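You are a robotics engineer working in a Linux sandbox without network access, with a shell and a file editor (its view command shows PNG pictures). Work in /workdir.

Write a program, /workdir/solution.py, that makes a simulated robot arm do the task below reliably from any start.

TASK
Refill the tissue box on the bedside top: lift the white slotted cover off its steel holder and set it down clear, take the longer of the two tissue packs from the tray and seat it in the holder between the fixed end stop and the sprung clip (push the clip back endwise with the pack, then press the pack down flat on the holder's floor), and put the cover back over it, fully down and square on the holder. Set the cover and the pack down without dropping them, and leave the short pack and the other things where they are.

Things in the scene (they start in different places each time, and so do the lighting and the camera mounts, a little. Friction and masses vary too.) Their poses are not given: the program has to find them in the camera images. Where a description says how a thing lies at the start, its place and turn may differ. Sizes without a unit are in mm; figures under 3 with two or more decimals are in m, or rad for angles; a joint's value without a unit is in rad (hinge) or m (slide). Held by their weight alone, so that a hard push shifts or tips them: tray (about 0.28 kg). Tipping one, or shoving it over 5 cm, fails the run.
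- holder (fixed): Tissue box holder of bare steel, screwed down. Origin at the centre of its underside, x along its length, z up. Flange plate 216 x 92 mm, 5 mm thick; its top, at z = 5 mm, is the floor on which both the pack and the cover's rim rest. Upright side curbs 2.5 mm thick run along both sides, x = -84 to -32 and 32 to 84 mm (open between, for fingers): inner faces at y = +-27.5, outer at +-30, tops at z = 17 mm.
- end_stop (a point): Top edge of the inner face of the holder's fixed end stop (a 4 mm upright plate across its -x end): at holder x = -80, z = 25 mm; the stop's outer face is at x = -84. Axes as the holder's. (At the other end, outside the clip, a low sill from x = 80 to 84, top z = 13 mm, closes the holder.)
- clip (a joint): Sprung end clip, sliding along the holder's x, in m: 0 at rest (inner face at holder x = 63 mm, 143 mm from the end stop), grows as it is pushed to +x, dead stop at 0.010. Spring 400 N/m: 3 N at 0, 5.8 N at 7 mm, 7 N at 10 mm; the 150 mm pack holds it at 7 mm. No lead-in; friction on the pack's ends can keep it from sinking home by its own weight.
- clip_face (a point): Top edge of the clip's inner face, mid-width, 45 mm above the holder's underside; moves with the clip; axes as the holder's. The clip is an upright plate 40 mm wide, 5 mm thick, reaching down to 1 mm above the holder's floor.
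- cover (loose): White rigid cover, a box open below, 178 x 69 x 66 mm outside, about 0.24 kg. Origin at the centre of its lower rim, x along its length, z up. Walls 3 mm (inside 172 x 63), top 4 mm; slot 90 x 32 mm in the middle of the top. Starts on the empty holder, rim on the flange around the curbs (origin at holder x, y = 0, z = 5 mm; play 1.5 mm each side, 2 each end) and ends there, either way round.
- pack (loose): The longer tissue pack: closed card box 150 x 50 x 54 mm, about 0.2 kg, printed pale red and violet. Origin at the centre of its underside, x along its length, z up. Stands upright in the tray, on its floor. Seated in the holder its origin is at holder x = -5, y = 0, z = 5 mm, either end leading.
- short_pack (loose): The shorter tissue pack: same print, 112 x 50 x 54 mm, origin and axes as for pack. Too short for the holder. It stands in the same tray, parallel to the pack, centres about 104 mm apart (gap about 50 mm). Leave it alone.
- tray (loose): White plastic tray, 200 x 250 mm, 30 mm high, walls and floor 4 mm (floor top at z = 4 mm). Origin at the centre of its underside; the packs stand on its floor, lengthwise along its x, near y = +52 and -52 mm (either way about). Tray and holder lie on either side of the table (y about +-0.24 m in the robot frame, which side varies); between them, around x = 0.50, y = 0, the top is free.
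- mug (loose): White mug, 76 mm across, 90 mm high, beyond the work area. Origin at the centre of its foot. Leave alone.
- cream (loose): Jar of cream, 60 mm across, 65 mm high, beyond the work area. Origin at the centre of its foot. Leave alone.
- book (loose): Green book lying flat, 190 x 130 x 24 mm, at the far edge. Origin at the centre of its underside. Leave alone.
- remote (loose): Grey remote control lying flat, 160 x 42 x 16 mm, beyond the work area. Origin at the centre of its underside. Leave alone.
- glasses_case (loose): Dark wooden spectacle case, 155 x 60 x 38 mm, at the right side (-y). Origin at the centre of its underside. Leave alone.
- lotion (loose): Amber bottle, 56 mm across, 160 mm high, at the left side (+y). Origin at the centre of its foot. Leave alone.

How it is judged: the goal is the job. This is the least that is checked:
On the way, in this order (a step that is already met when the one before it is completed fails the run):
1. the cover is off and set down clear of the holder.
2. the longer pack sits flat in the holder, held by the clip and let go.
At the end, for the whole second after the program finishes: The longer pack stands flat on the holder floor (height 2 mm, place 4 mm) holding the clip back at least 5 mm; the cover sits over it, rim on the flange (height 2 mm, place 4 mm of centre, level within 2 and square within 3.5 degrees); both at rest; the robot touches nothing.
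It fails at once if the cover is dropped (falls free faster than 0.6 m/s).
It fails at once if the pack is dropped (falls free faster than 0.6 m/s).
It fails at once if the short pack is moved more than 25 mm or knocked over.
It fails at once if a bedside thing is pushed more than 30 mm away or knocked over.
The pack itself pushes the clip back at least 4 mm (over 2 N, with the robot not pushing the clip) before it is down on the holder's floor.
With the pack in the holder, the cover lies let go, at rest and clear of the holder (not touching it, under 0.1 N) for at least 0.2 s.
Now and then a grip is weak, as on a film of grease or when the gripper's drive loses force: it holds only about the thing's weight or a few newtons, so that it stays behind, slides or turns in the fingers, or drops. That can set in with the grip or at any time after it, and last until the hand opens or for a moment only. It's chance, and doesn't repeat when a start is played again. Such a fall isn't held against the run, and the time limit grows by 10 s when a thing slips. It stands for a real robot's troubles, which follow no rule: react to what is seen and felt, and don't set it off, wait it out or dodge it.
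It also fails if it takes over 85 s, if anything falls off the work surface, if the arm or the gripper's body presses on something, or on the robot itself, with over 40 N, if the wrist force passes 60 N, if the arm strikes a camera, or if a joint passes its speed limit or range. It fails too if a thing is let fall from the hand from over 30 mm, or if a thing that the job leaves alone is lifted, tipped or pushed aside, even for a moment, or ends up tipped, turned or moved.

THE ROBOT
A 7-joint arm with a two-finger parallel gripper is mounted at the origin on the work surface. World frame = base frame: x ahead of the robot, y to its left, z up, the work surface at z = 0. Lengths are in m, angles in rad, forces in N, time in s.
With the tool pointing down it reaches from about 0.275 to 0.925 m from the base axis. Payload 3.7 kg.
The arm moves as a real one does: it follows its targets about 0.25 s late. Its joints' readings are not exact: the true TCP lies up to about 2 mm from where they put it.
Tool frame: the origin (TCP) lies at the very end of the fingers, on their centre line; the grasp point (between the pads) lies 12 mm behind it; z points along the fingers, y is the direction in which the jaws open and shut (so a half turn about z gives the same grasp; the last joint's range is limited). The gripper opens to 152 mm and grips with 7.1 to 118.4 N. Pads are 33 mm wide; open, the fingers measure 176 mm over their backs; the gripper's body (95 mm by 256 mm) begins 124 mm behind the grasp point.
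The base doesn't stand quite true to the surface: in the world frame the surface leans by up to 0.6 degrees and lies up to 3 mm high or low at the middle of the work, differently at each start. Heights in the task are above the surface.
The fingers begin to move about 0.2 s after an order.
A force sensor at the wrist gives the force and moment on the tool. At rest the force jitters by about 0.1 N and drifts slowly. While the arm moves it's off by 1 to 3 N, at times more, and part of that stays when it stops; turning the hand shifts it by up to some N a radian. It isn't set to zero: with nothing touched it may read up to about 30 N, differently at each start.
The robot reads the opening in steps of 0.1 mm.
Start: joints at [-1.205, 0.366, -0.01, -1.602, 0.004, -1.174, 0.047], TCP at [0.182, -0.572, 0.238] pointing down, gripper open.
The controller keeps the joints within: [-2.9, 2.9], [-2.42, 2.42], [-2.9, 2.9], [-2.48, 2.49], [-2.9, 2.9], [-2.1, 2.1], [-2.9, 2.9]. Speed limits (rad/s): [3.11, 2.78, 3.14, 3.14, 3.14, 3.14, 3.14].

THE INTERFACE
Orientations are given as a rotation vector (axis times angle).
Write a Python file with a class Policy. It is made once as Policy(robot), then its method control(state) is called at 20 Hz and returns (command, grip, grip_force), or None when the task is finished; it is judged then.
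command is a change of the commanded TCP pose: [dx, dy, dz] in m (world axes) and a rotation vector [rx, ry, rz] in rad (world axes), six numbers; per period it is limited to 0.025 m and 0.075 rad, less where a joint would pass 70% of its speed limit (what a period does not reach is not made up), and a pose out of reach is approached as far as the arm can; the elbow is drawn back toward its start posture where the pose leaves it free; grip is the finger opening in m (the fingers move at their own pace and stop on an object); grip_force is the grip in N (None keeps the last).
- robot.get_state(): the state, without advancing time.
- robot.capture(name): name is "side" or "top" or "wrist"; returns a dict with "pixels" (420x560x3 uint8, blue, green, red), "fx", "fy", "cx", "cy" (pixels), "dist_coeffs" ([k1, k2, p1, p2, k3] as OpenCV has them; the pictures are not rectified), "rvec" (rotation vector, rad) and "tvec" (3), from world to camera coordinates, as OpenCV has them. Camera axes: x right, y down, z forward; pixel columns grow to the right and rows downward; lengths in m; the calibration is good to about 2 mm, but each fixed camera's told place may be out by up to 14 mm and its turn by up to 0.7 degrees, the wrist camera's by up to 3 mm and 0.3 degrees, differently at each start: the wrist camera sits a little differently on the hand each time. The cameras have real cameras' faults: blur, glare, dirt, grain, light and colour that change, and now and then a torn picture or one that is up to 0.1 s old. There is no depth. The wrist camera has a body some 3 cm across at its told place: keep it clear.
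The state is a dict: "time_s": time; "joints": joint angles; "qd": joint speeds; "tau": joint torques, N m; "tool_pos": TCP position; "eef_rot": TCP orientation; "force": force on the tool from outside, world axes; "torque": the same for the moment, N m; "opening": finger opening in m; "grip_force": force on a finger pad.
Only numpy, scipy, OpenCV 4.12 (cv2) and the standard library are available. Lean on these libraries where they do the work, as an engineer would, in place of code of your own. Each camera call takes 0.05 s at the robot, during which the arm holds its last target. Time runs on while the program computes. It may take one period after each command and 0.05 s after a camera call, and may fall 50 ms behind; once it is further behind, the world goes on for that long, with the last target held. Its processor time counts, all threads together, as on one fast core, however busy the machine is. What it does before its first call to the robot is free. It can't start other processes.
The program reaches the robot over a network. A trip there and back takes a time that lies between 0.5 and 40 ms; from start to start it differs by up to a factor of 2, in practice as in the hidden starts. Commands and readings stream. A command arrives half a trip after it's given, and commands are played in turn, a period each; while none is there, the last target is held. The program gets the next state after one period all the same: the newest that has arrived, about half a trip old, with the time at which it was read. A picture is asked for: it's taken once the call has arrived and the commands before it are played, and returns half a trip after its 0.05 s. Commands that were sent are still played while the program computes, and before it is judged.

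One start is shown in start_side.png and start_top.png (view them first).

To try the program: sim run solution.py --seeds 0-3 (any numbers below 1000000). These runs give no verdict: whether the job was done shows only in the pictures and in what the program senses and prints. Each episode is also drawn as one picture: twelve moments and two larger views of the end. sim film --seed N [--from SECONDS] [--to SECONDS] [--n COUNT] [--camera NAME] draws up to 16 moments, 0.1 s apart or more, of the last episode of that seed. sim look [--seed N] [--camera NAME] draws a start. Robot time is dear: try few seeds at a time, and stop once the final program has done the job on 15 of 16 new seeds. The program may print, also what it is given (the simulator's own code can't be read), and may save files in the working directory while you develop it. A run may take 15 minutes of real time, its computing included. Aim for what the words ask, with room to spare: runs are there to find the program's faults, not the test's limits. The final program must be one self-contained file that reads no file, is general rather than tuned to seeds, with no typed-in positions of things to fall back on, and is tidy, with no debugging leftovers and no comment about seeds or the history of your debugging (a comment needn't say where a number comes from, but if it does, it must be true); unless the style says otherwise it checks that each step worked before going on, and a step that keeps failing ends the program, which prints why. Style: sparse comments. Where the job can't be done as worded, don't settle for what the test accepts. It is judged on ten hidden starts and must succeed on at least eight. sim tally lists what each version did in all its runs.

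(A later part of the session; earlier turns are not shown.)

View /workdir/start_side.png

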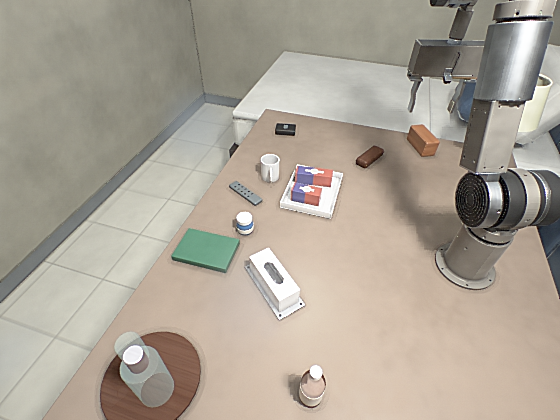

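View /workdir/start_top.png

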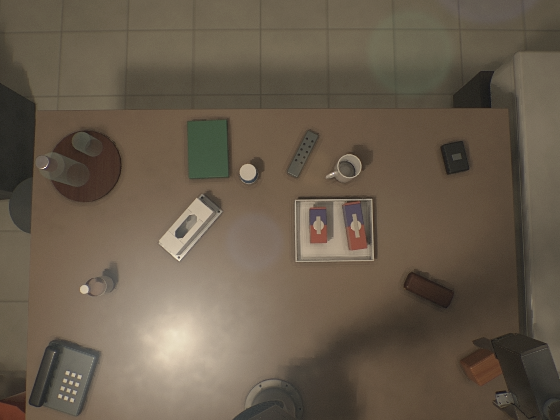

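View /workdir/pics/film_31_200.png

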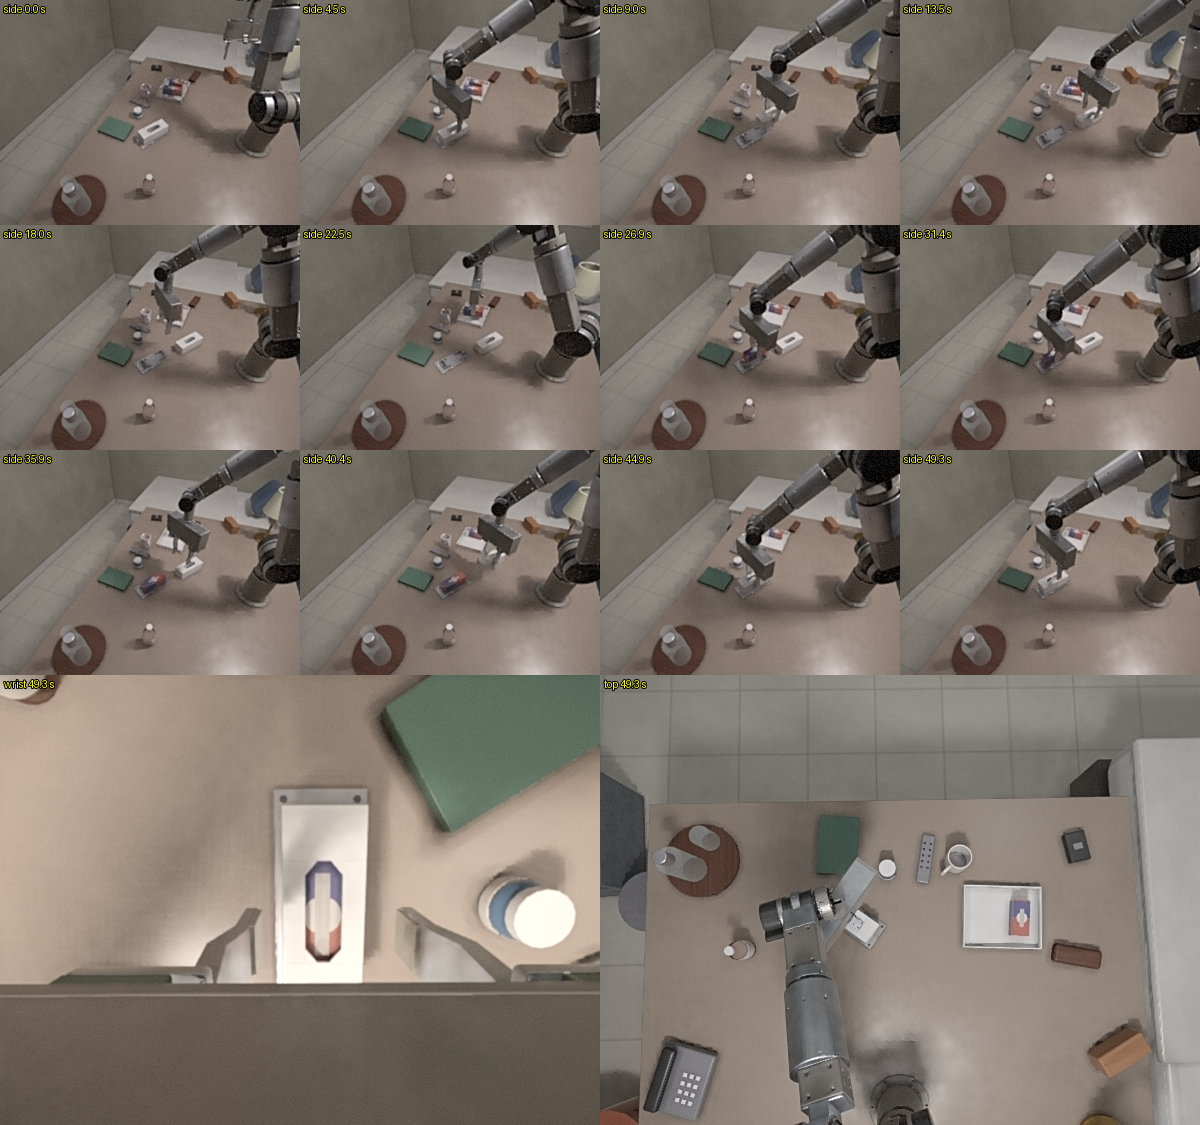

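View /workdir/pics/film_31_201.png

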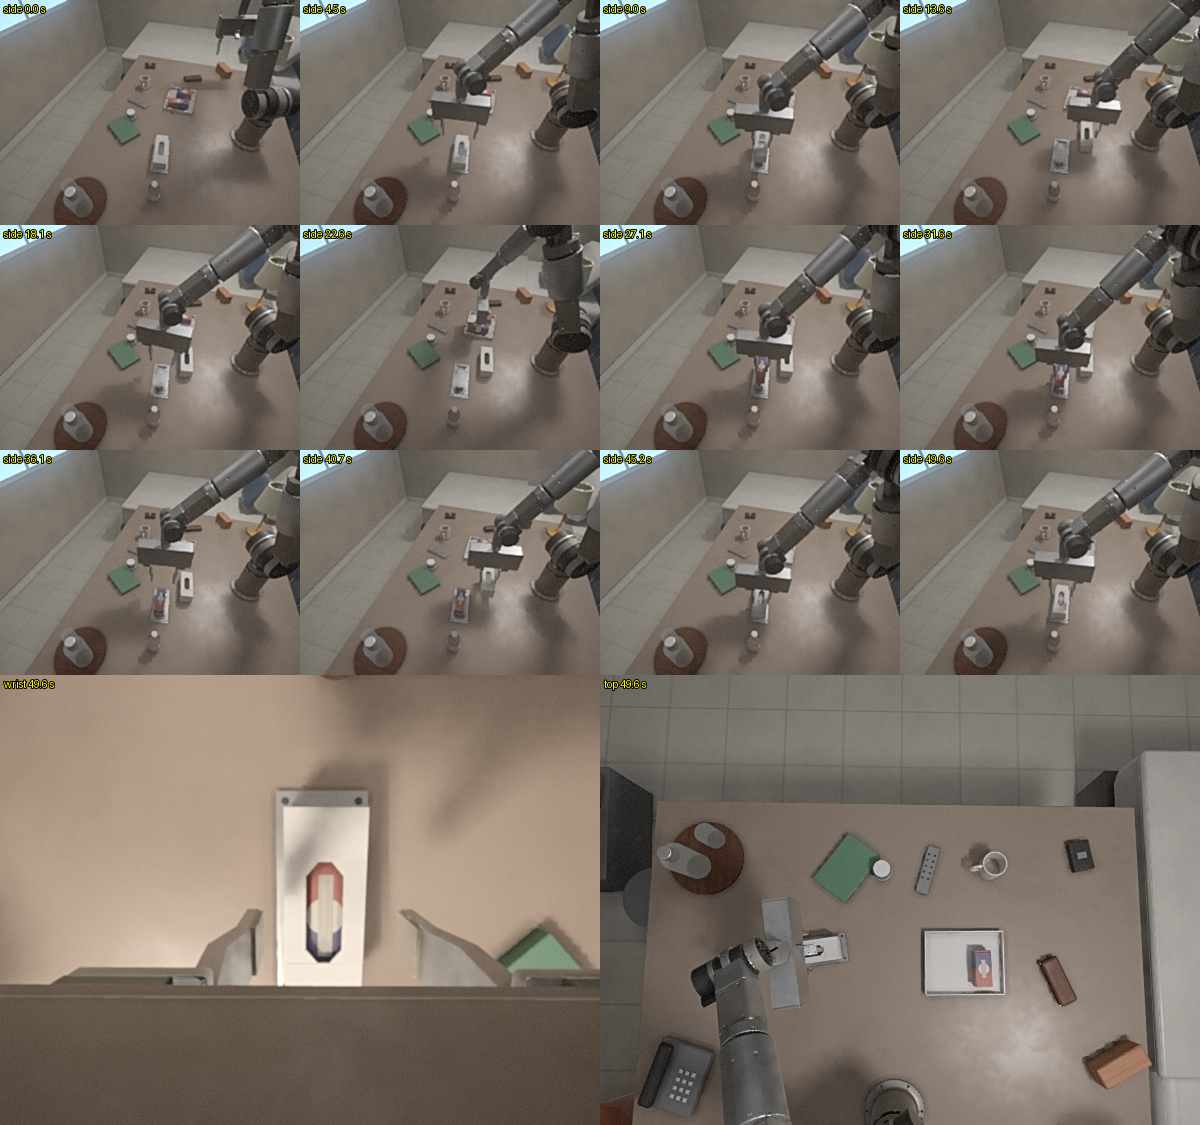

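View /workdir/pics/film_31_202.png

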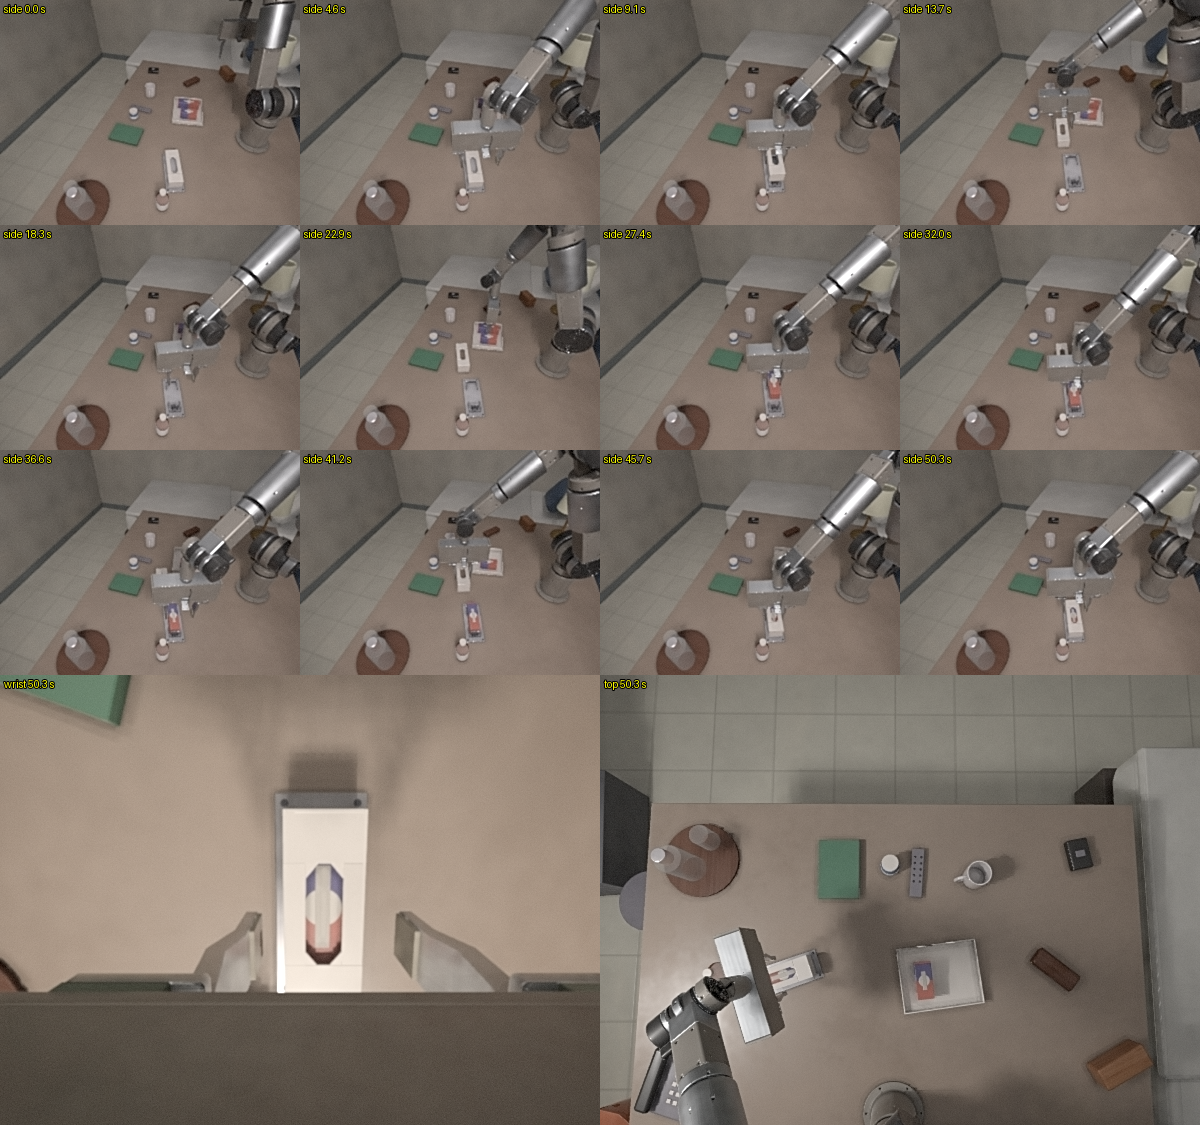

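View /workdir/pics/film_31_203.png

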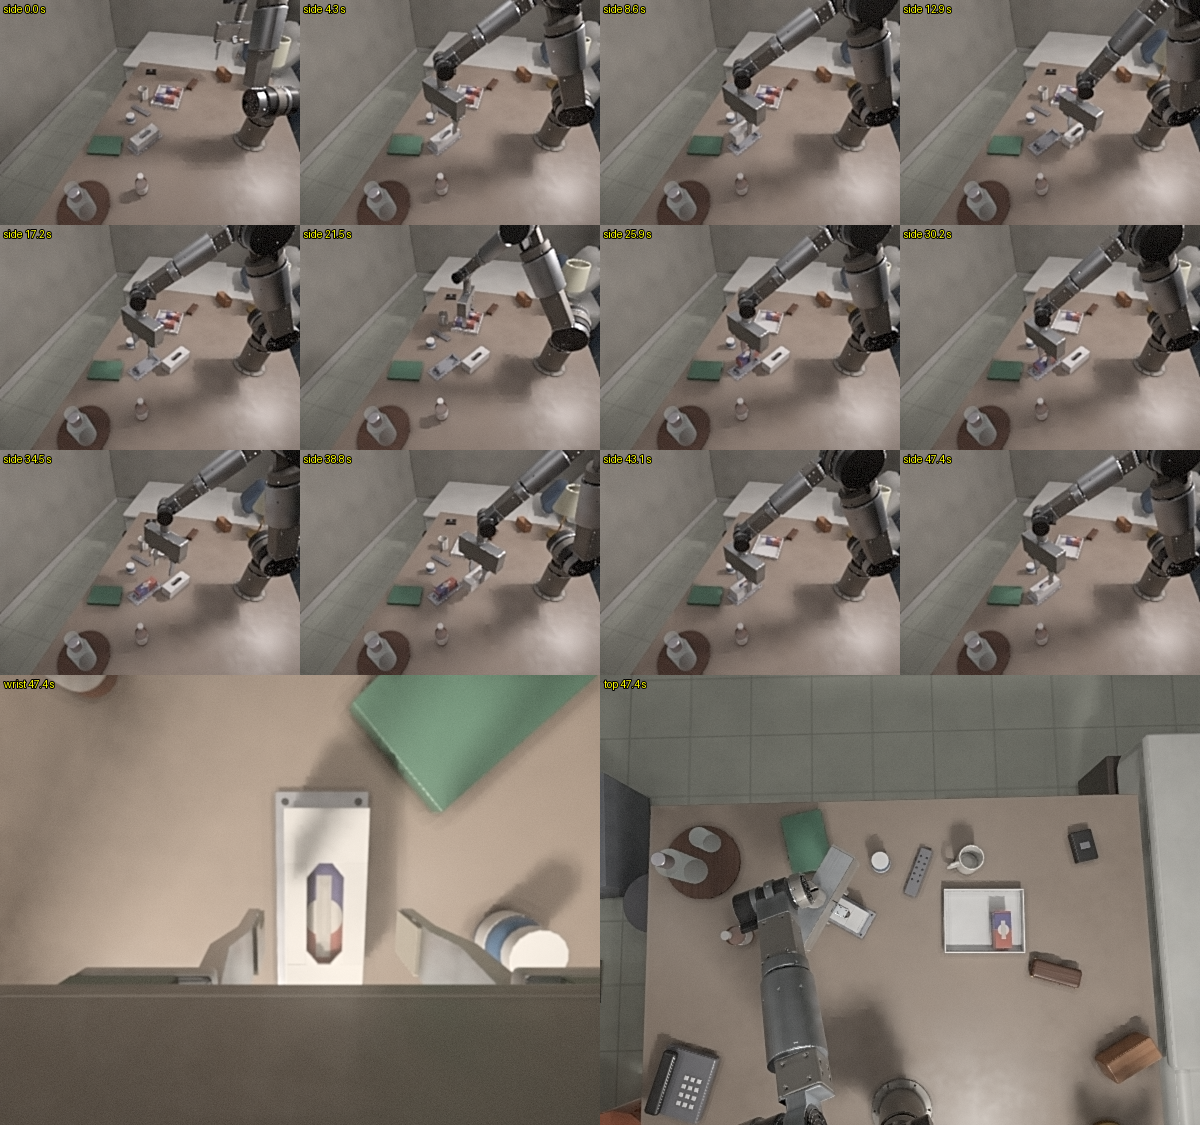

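```bash
cd /workdir && sim run solution.py --seeds 204-207
```

```text
seed 204: ran (47.93 s, 0.35 s of it while the program computed)
  peaks (forces smoothed over 0.04 s; joint_speed as a share of its limit): {'wrist_N': 27.09, 'joint_speed': 0.23}
  printed:
     14.2 s  the cover is off
     34.0 s  the pack is seated
     46.6 s  the cover is back on
seed 205: ran (49.29 s, 0.35 s of it while the program computed)
  peaks (forces smoothed over 0.04 s; joint_speed as a share of its limit): {'wrist_N': 23.07, 'joint_speed': 0.27}
  printed:
     15.0 s  the cover is off
     35.0 s  the pack is seated
     48.0 s  the cover is back on
seed 206: ran (48.35 s, 0.38 s of it while the program computed)
  peaks (forces smoothed over 0.04 s; joint_speed as a share of its limit): {'wrist_N': 26.68, 'joint_speed': 0.22}
  printed:
     14.3 s  the cover is off
     34.3 s  the pack is seated
     47.0 s  the cover is back on
seed 207: ran (48.87 s, 0.34 s of it while the program computed)
  peaks (forces smoothed over 0.04 s; joint_speed as a share of its limit): {'wrist_N': 23.77, 'joint_speed': 0.26}
  printed:
     14.4 s  the cover is off
     34.8 s  the pack is seated
     47.5 s  the cover is back on
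seed 204 drawn, picture: /workdir/pics/film_35_204.png
seed 205 drawn, picture: /workdir/pics/film_35_205.png
seed 206 drawn, picture: /workdir/pics/film_35_206.png
seed 207 drawn, picture: /workdir/pics/film_35_207.png
4 run
```

View /workdir/pics/film_35_204.png

View /workdir/pics/film_35_205.png

View /workdir/pics/film_35_206.png

View /workdir/pics/film_35_207.png

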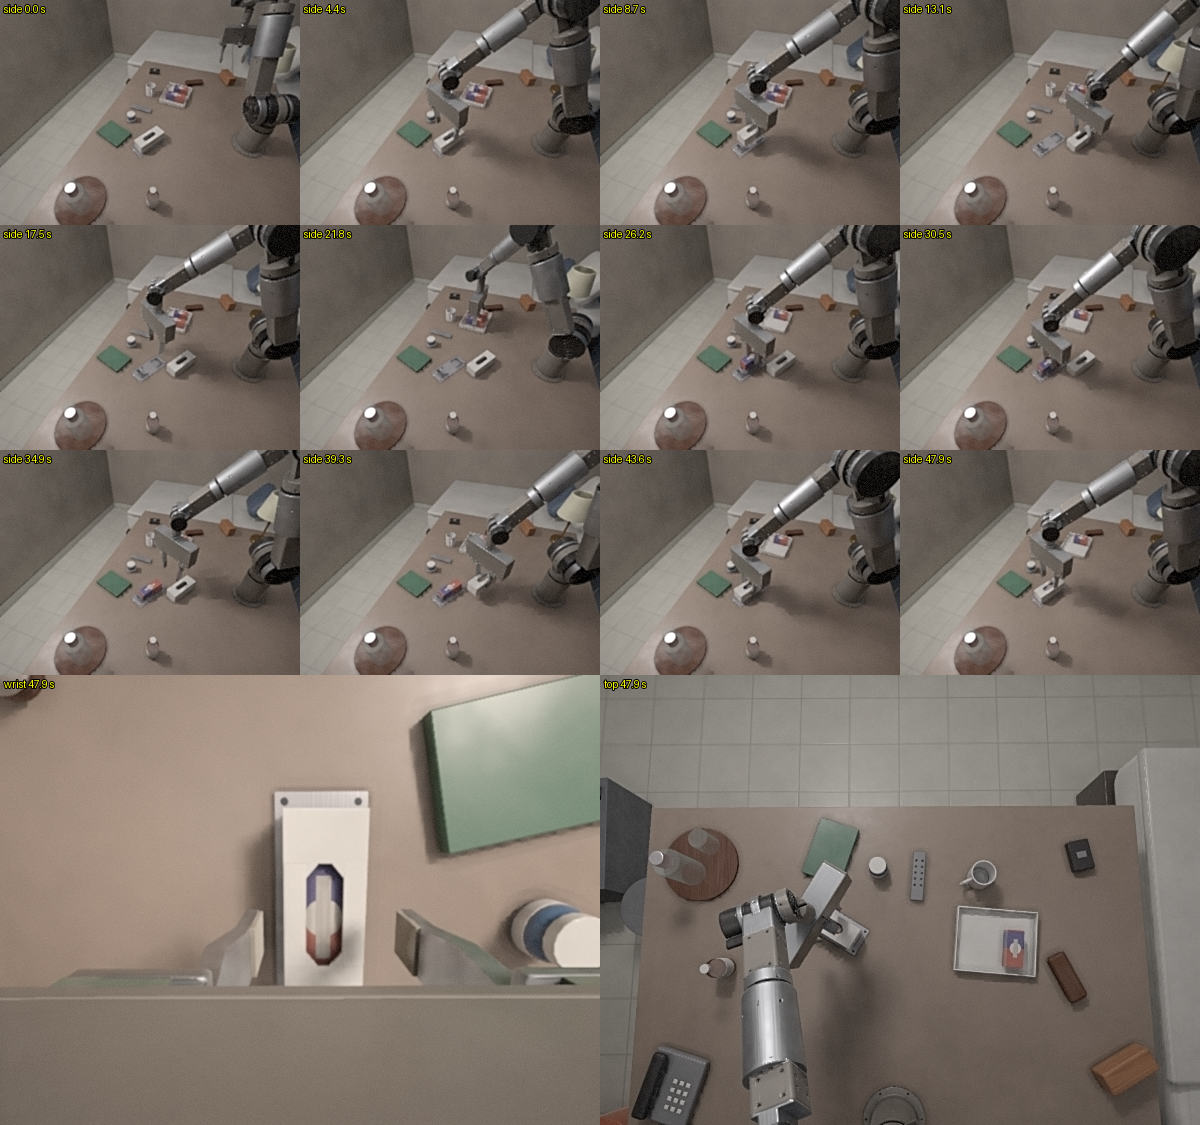

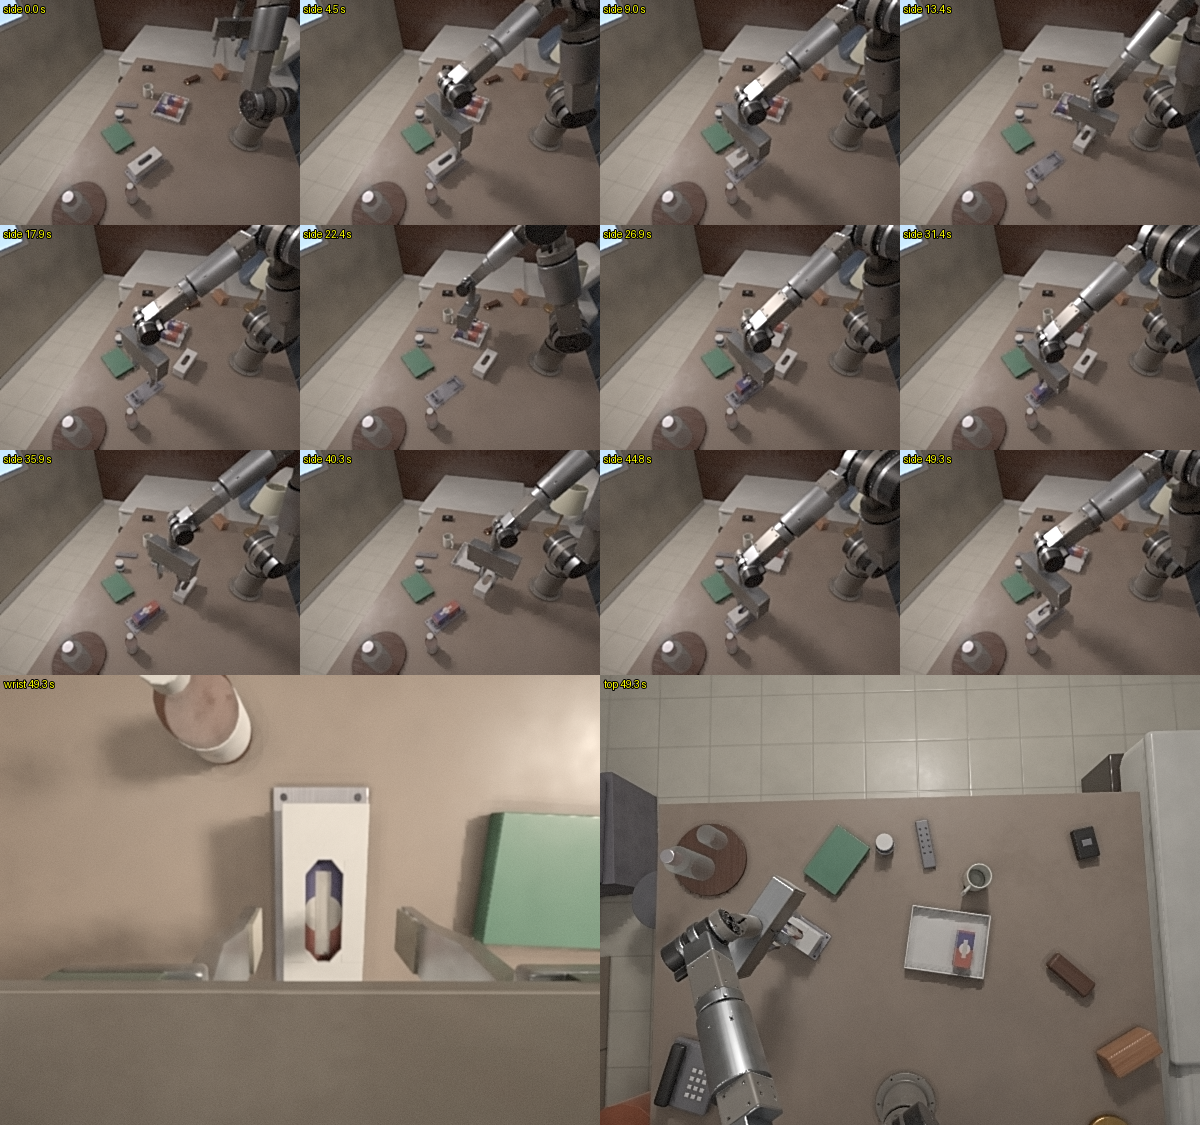

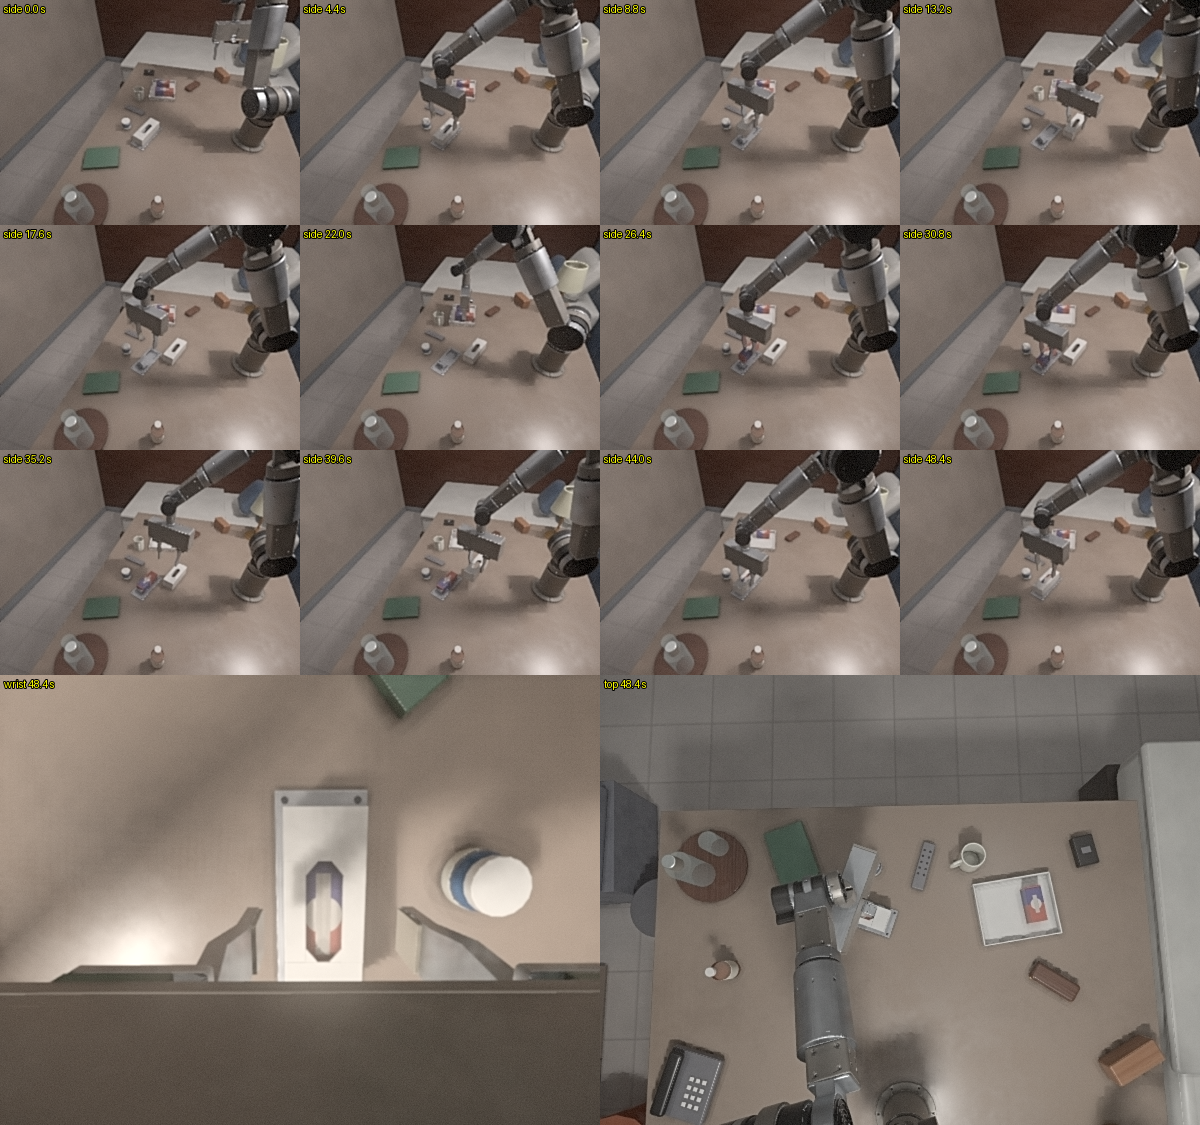

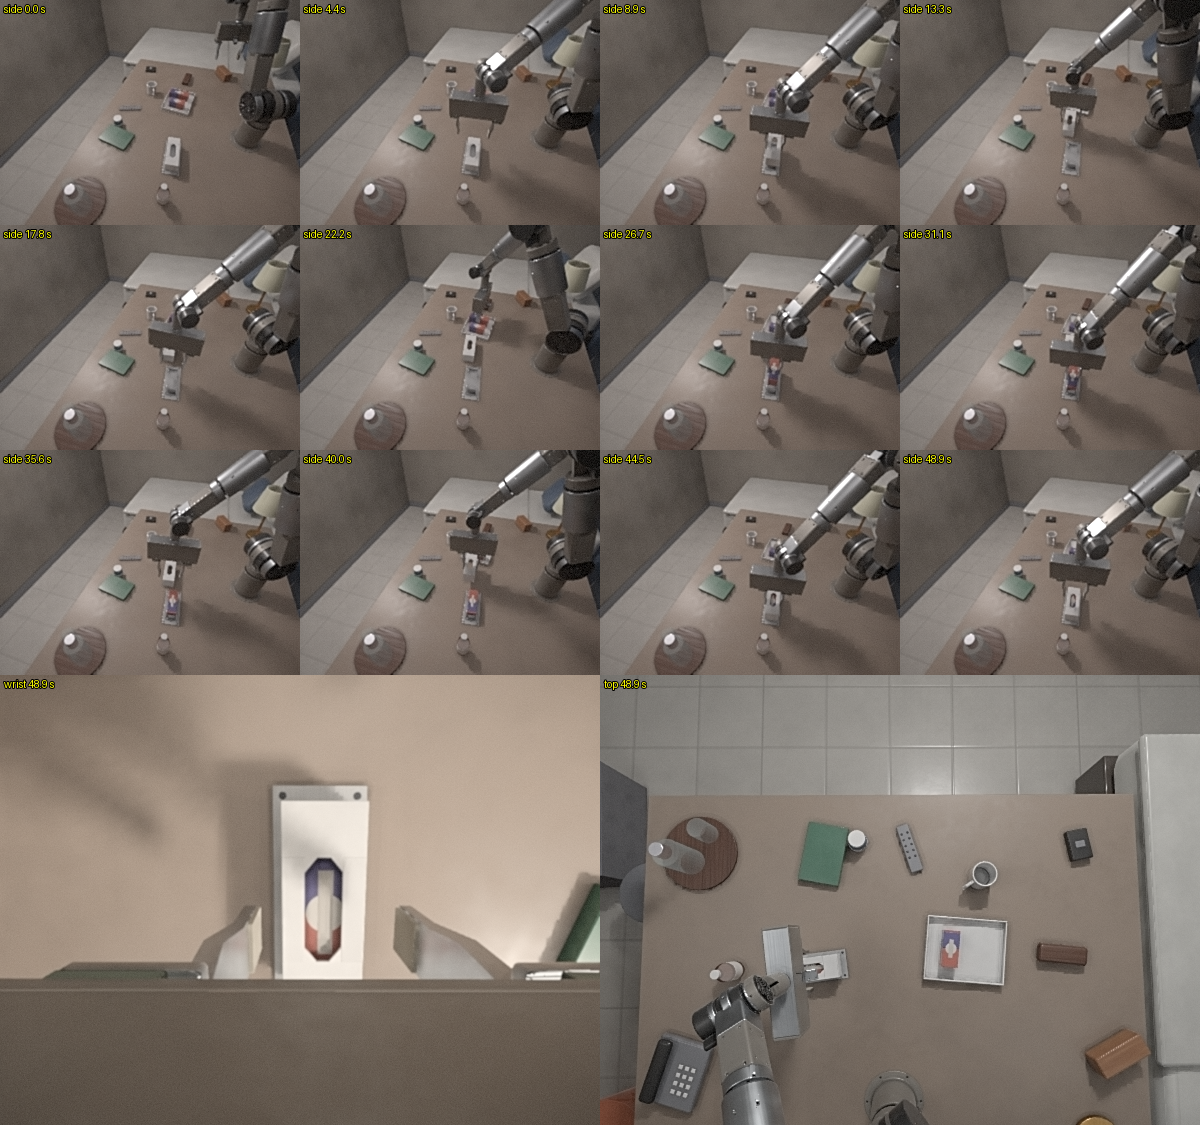

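```bash
cd /workdir && sim run solution.py --seeds 208-211
```

```text
seed 208: ran (49.74 s, 0.33 s of it while the program computed)
  peaks (forces smoothed over 0.04 s; joint_speed as a share of its limit): {'wrist_N': 23.62, 'joint_speed': 0.24}
  printed:
     14.8 s  the cover is off
     35.2 s  the pack is seated
     48.4 s  the cover is back on
seed 209: ran (48.98 s, 0.34 s of it while the program computed)
  peaks (forces smoothed over 0.04 s; joint_speed as a share of its limit): {'wrist_N': 28.39, 'joint_speed': 0.22}
  printed:
     14.6 s  the cover is off
     34.7 s  the pack is seated
     47.6 s  the cover is back on
seed 210: ran (48.11 s, 0.38 s of it while the program computed)
  peaks (forces smoothed over 0.04 s; joint_speed as a share of its limit): {'wrist_N': 25.79, 'joint_speed': 0.32}
  printed:
     13.7 s  the cover is off
     34.0 s  the pack is seated
     46.8 s  the cover is back on
seed 211: ran (57.42 s, 0.57 s of it while the program computed)
  peaks (forces smoothed over 0.04 s; joint_speed as a share of its limit): {'wrist_N': 24.56, 'joint_speed': 0.23}
  printed:
     14.3 s  the cover is off
     34.1 s  the pack is seated
     39.4 s  setting the cover down to grip it anew
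     56.1 s  the cover is back on
seed 208 drawn, picture: /workdir/pics/film_39_208.png
seed 209 drawn, picture: /workdir/pics/film_39_209.png
seed 210 drawn, picture: /workdir/pics/film_39_210.png
seed 211 drawn, picture: /workdir/pics/film_39_211.png
4 run
```

View /workdir/pics/film_39_208.png

View /workdir/pics/film_39_209.png

View /workdir/pics/film_39_210.png

View /workdir/pics/film_39_211.png

```bash
cd /workdir && sim film --seed 211 --from 37.5 --to 43 --n 12 --camera wrist
```

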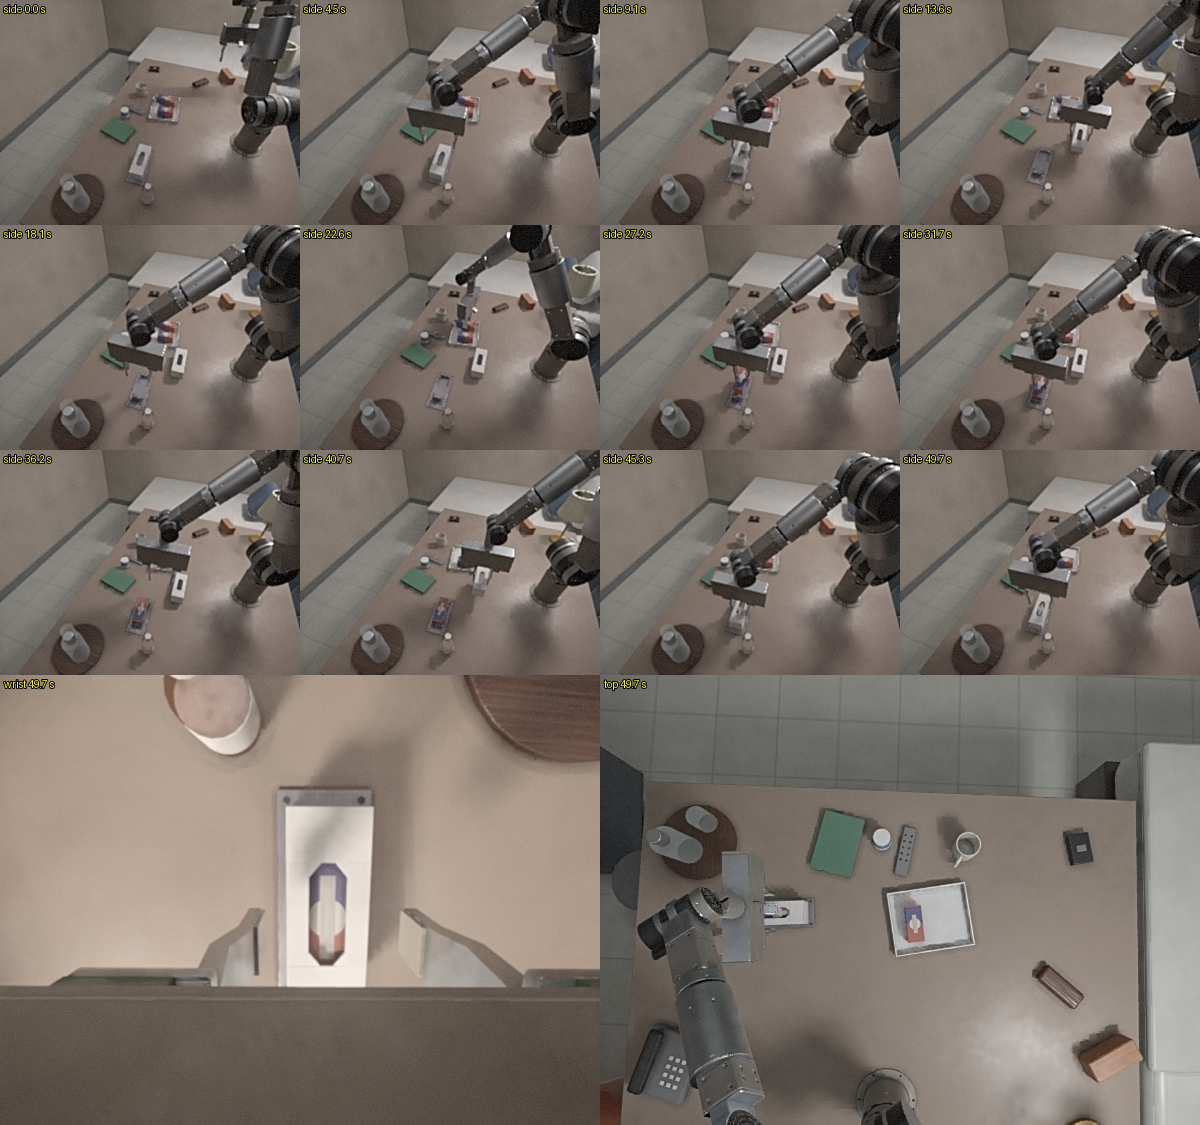

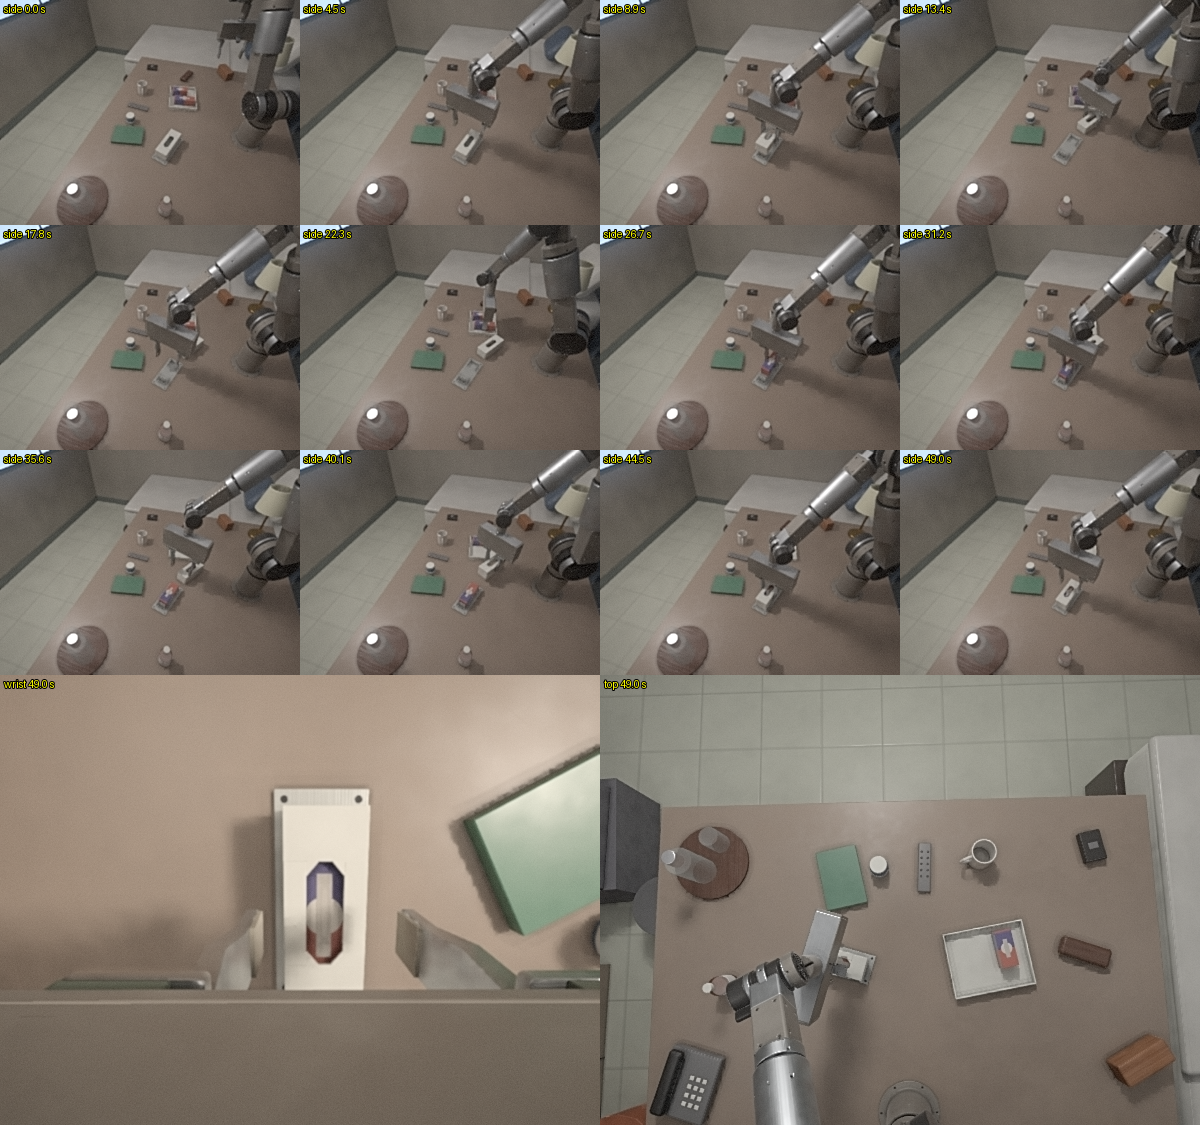

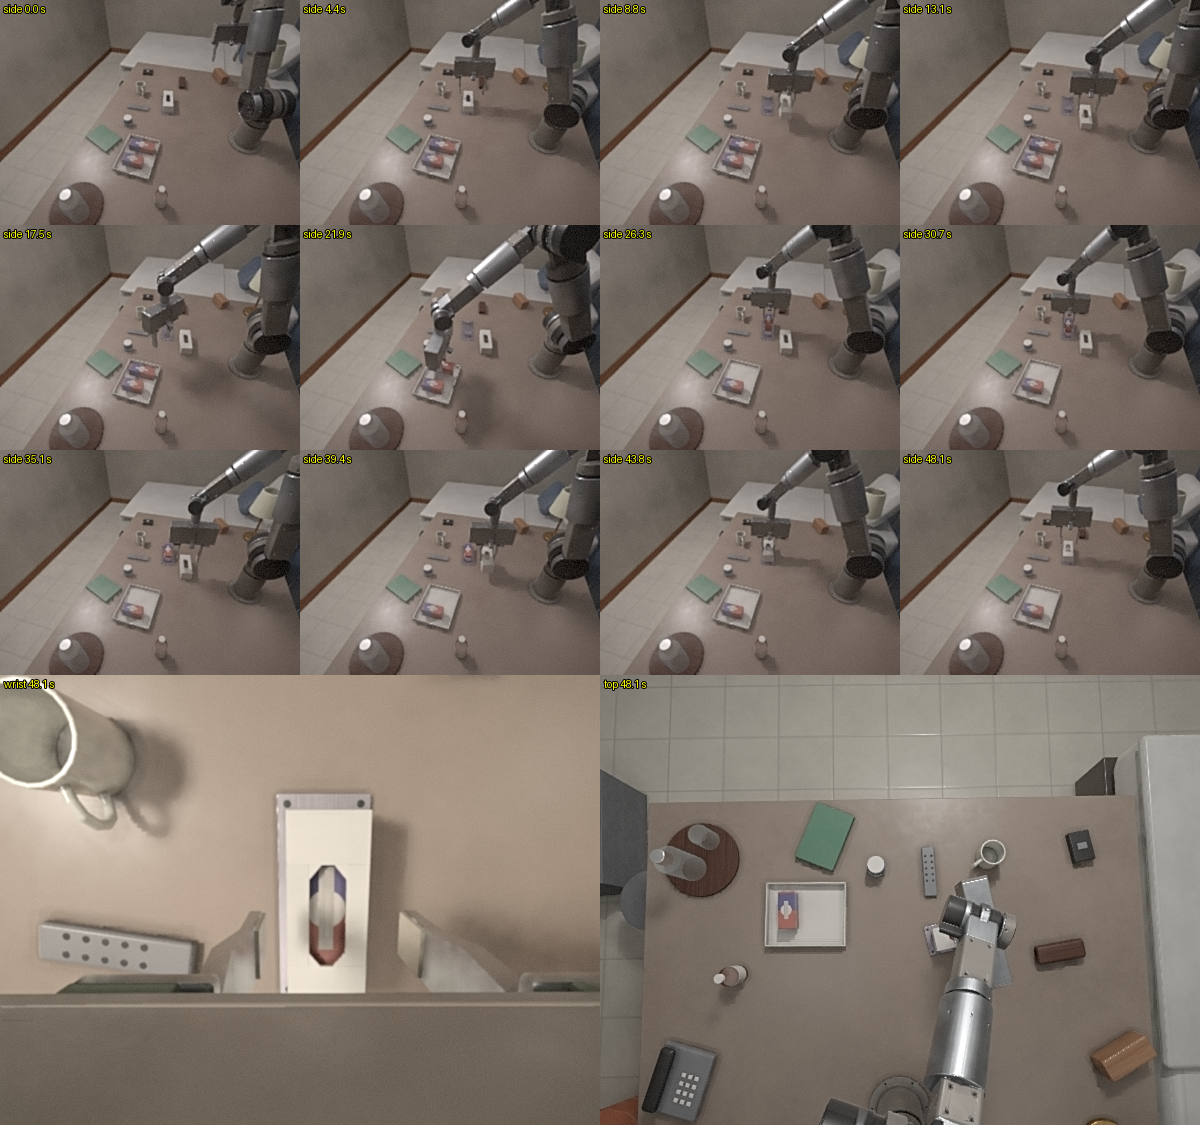

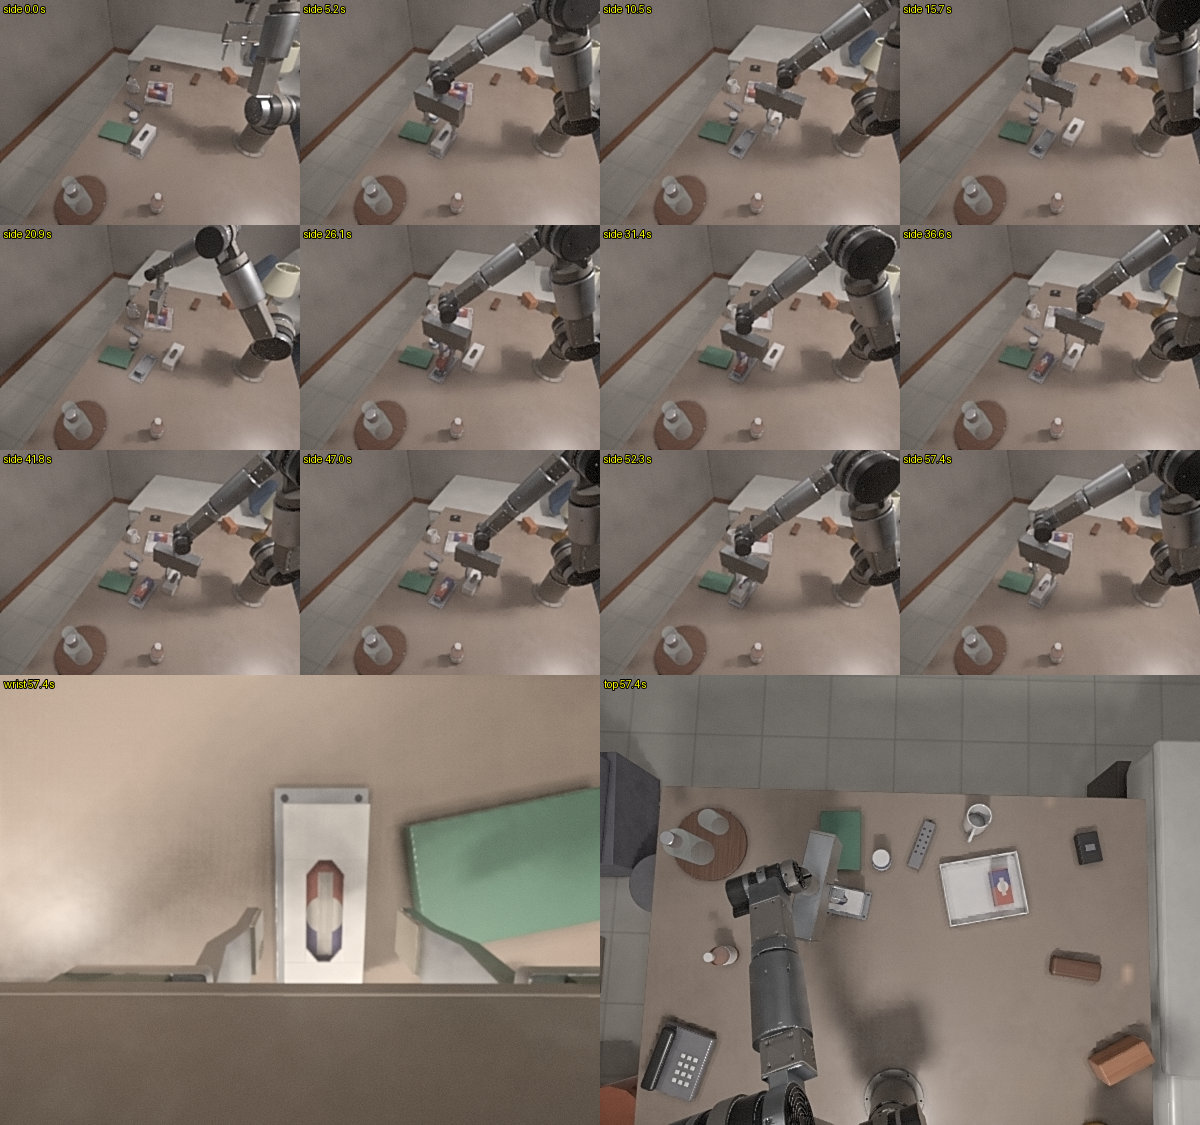

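```text
picture: /workdir/pics/part_0_211.png
```

View /workdir/pics/part_0_211.png

```bash
cd /workdir && for s in 212 213 214 215 216 217 218 219; do sim look --seed $s --camera top; done
```

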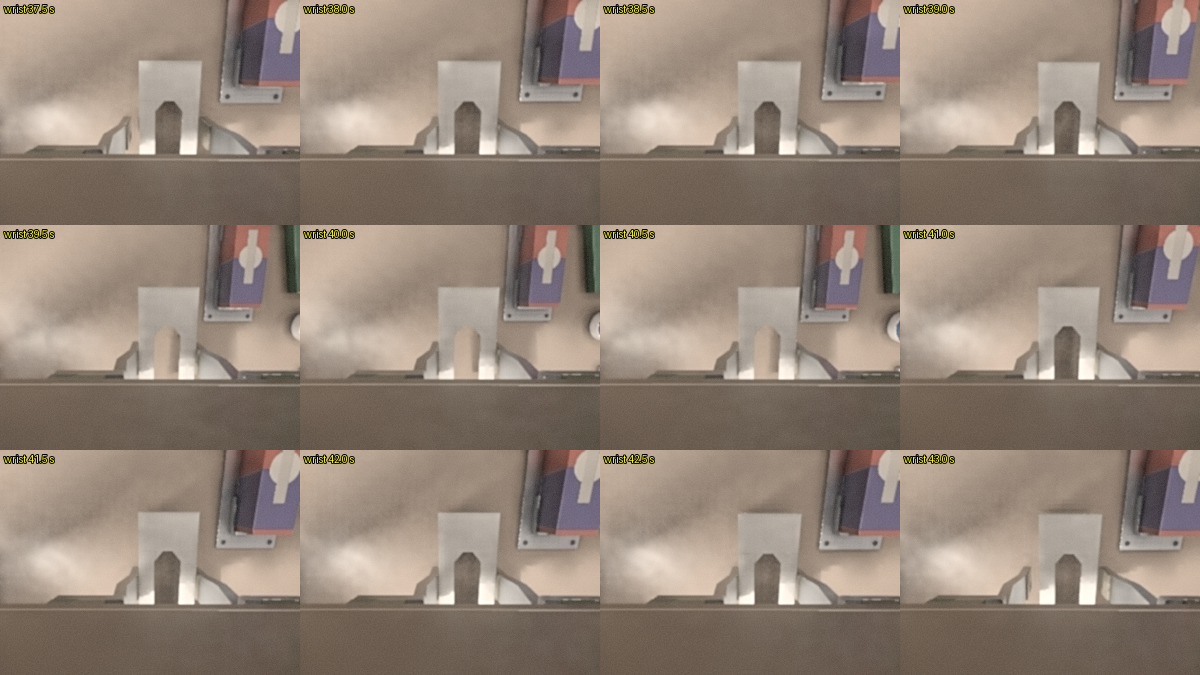

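```text
picture: /workdir/pics/look_33.png
picture: /workdir/pics/look_34.png
picture: /workdir/pics/look_35.png
picture: /workdir/pics/look_36.png
picture: /workdir/pics/look_37.png
picture: /workdir/pics/look_38.png
picture: /workdir/pics/look_39.png
picture: /workdir/pics/look_40.png
```

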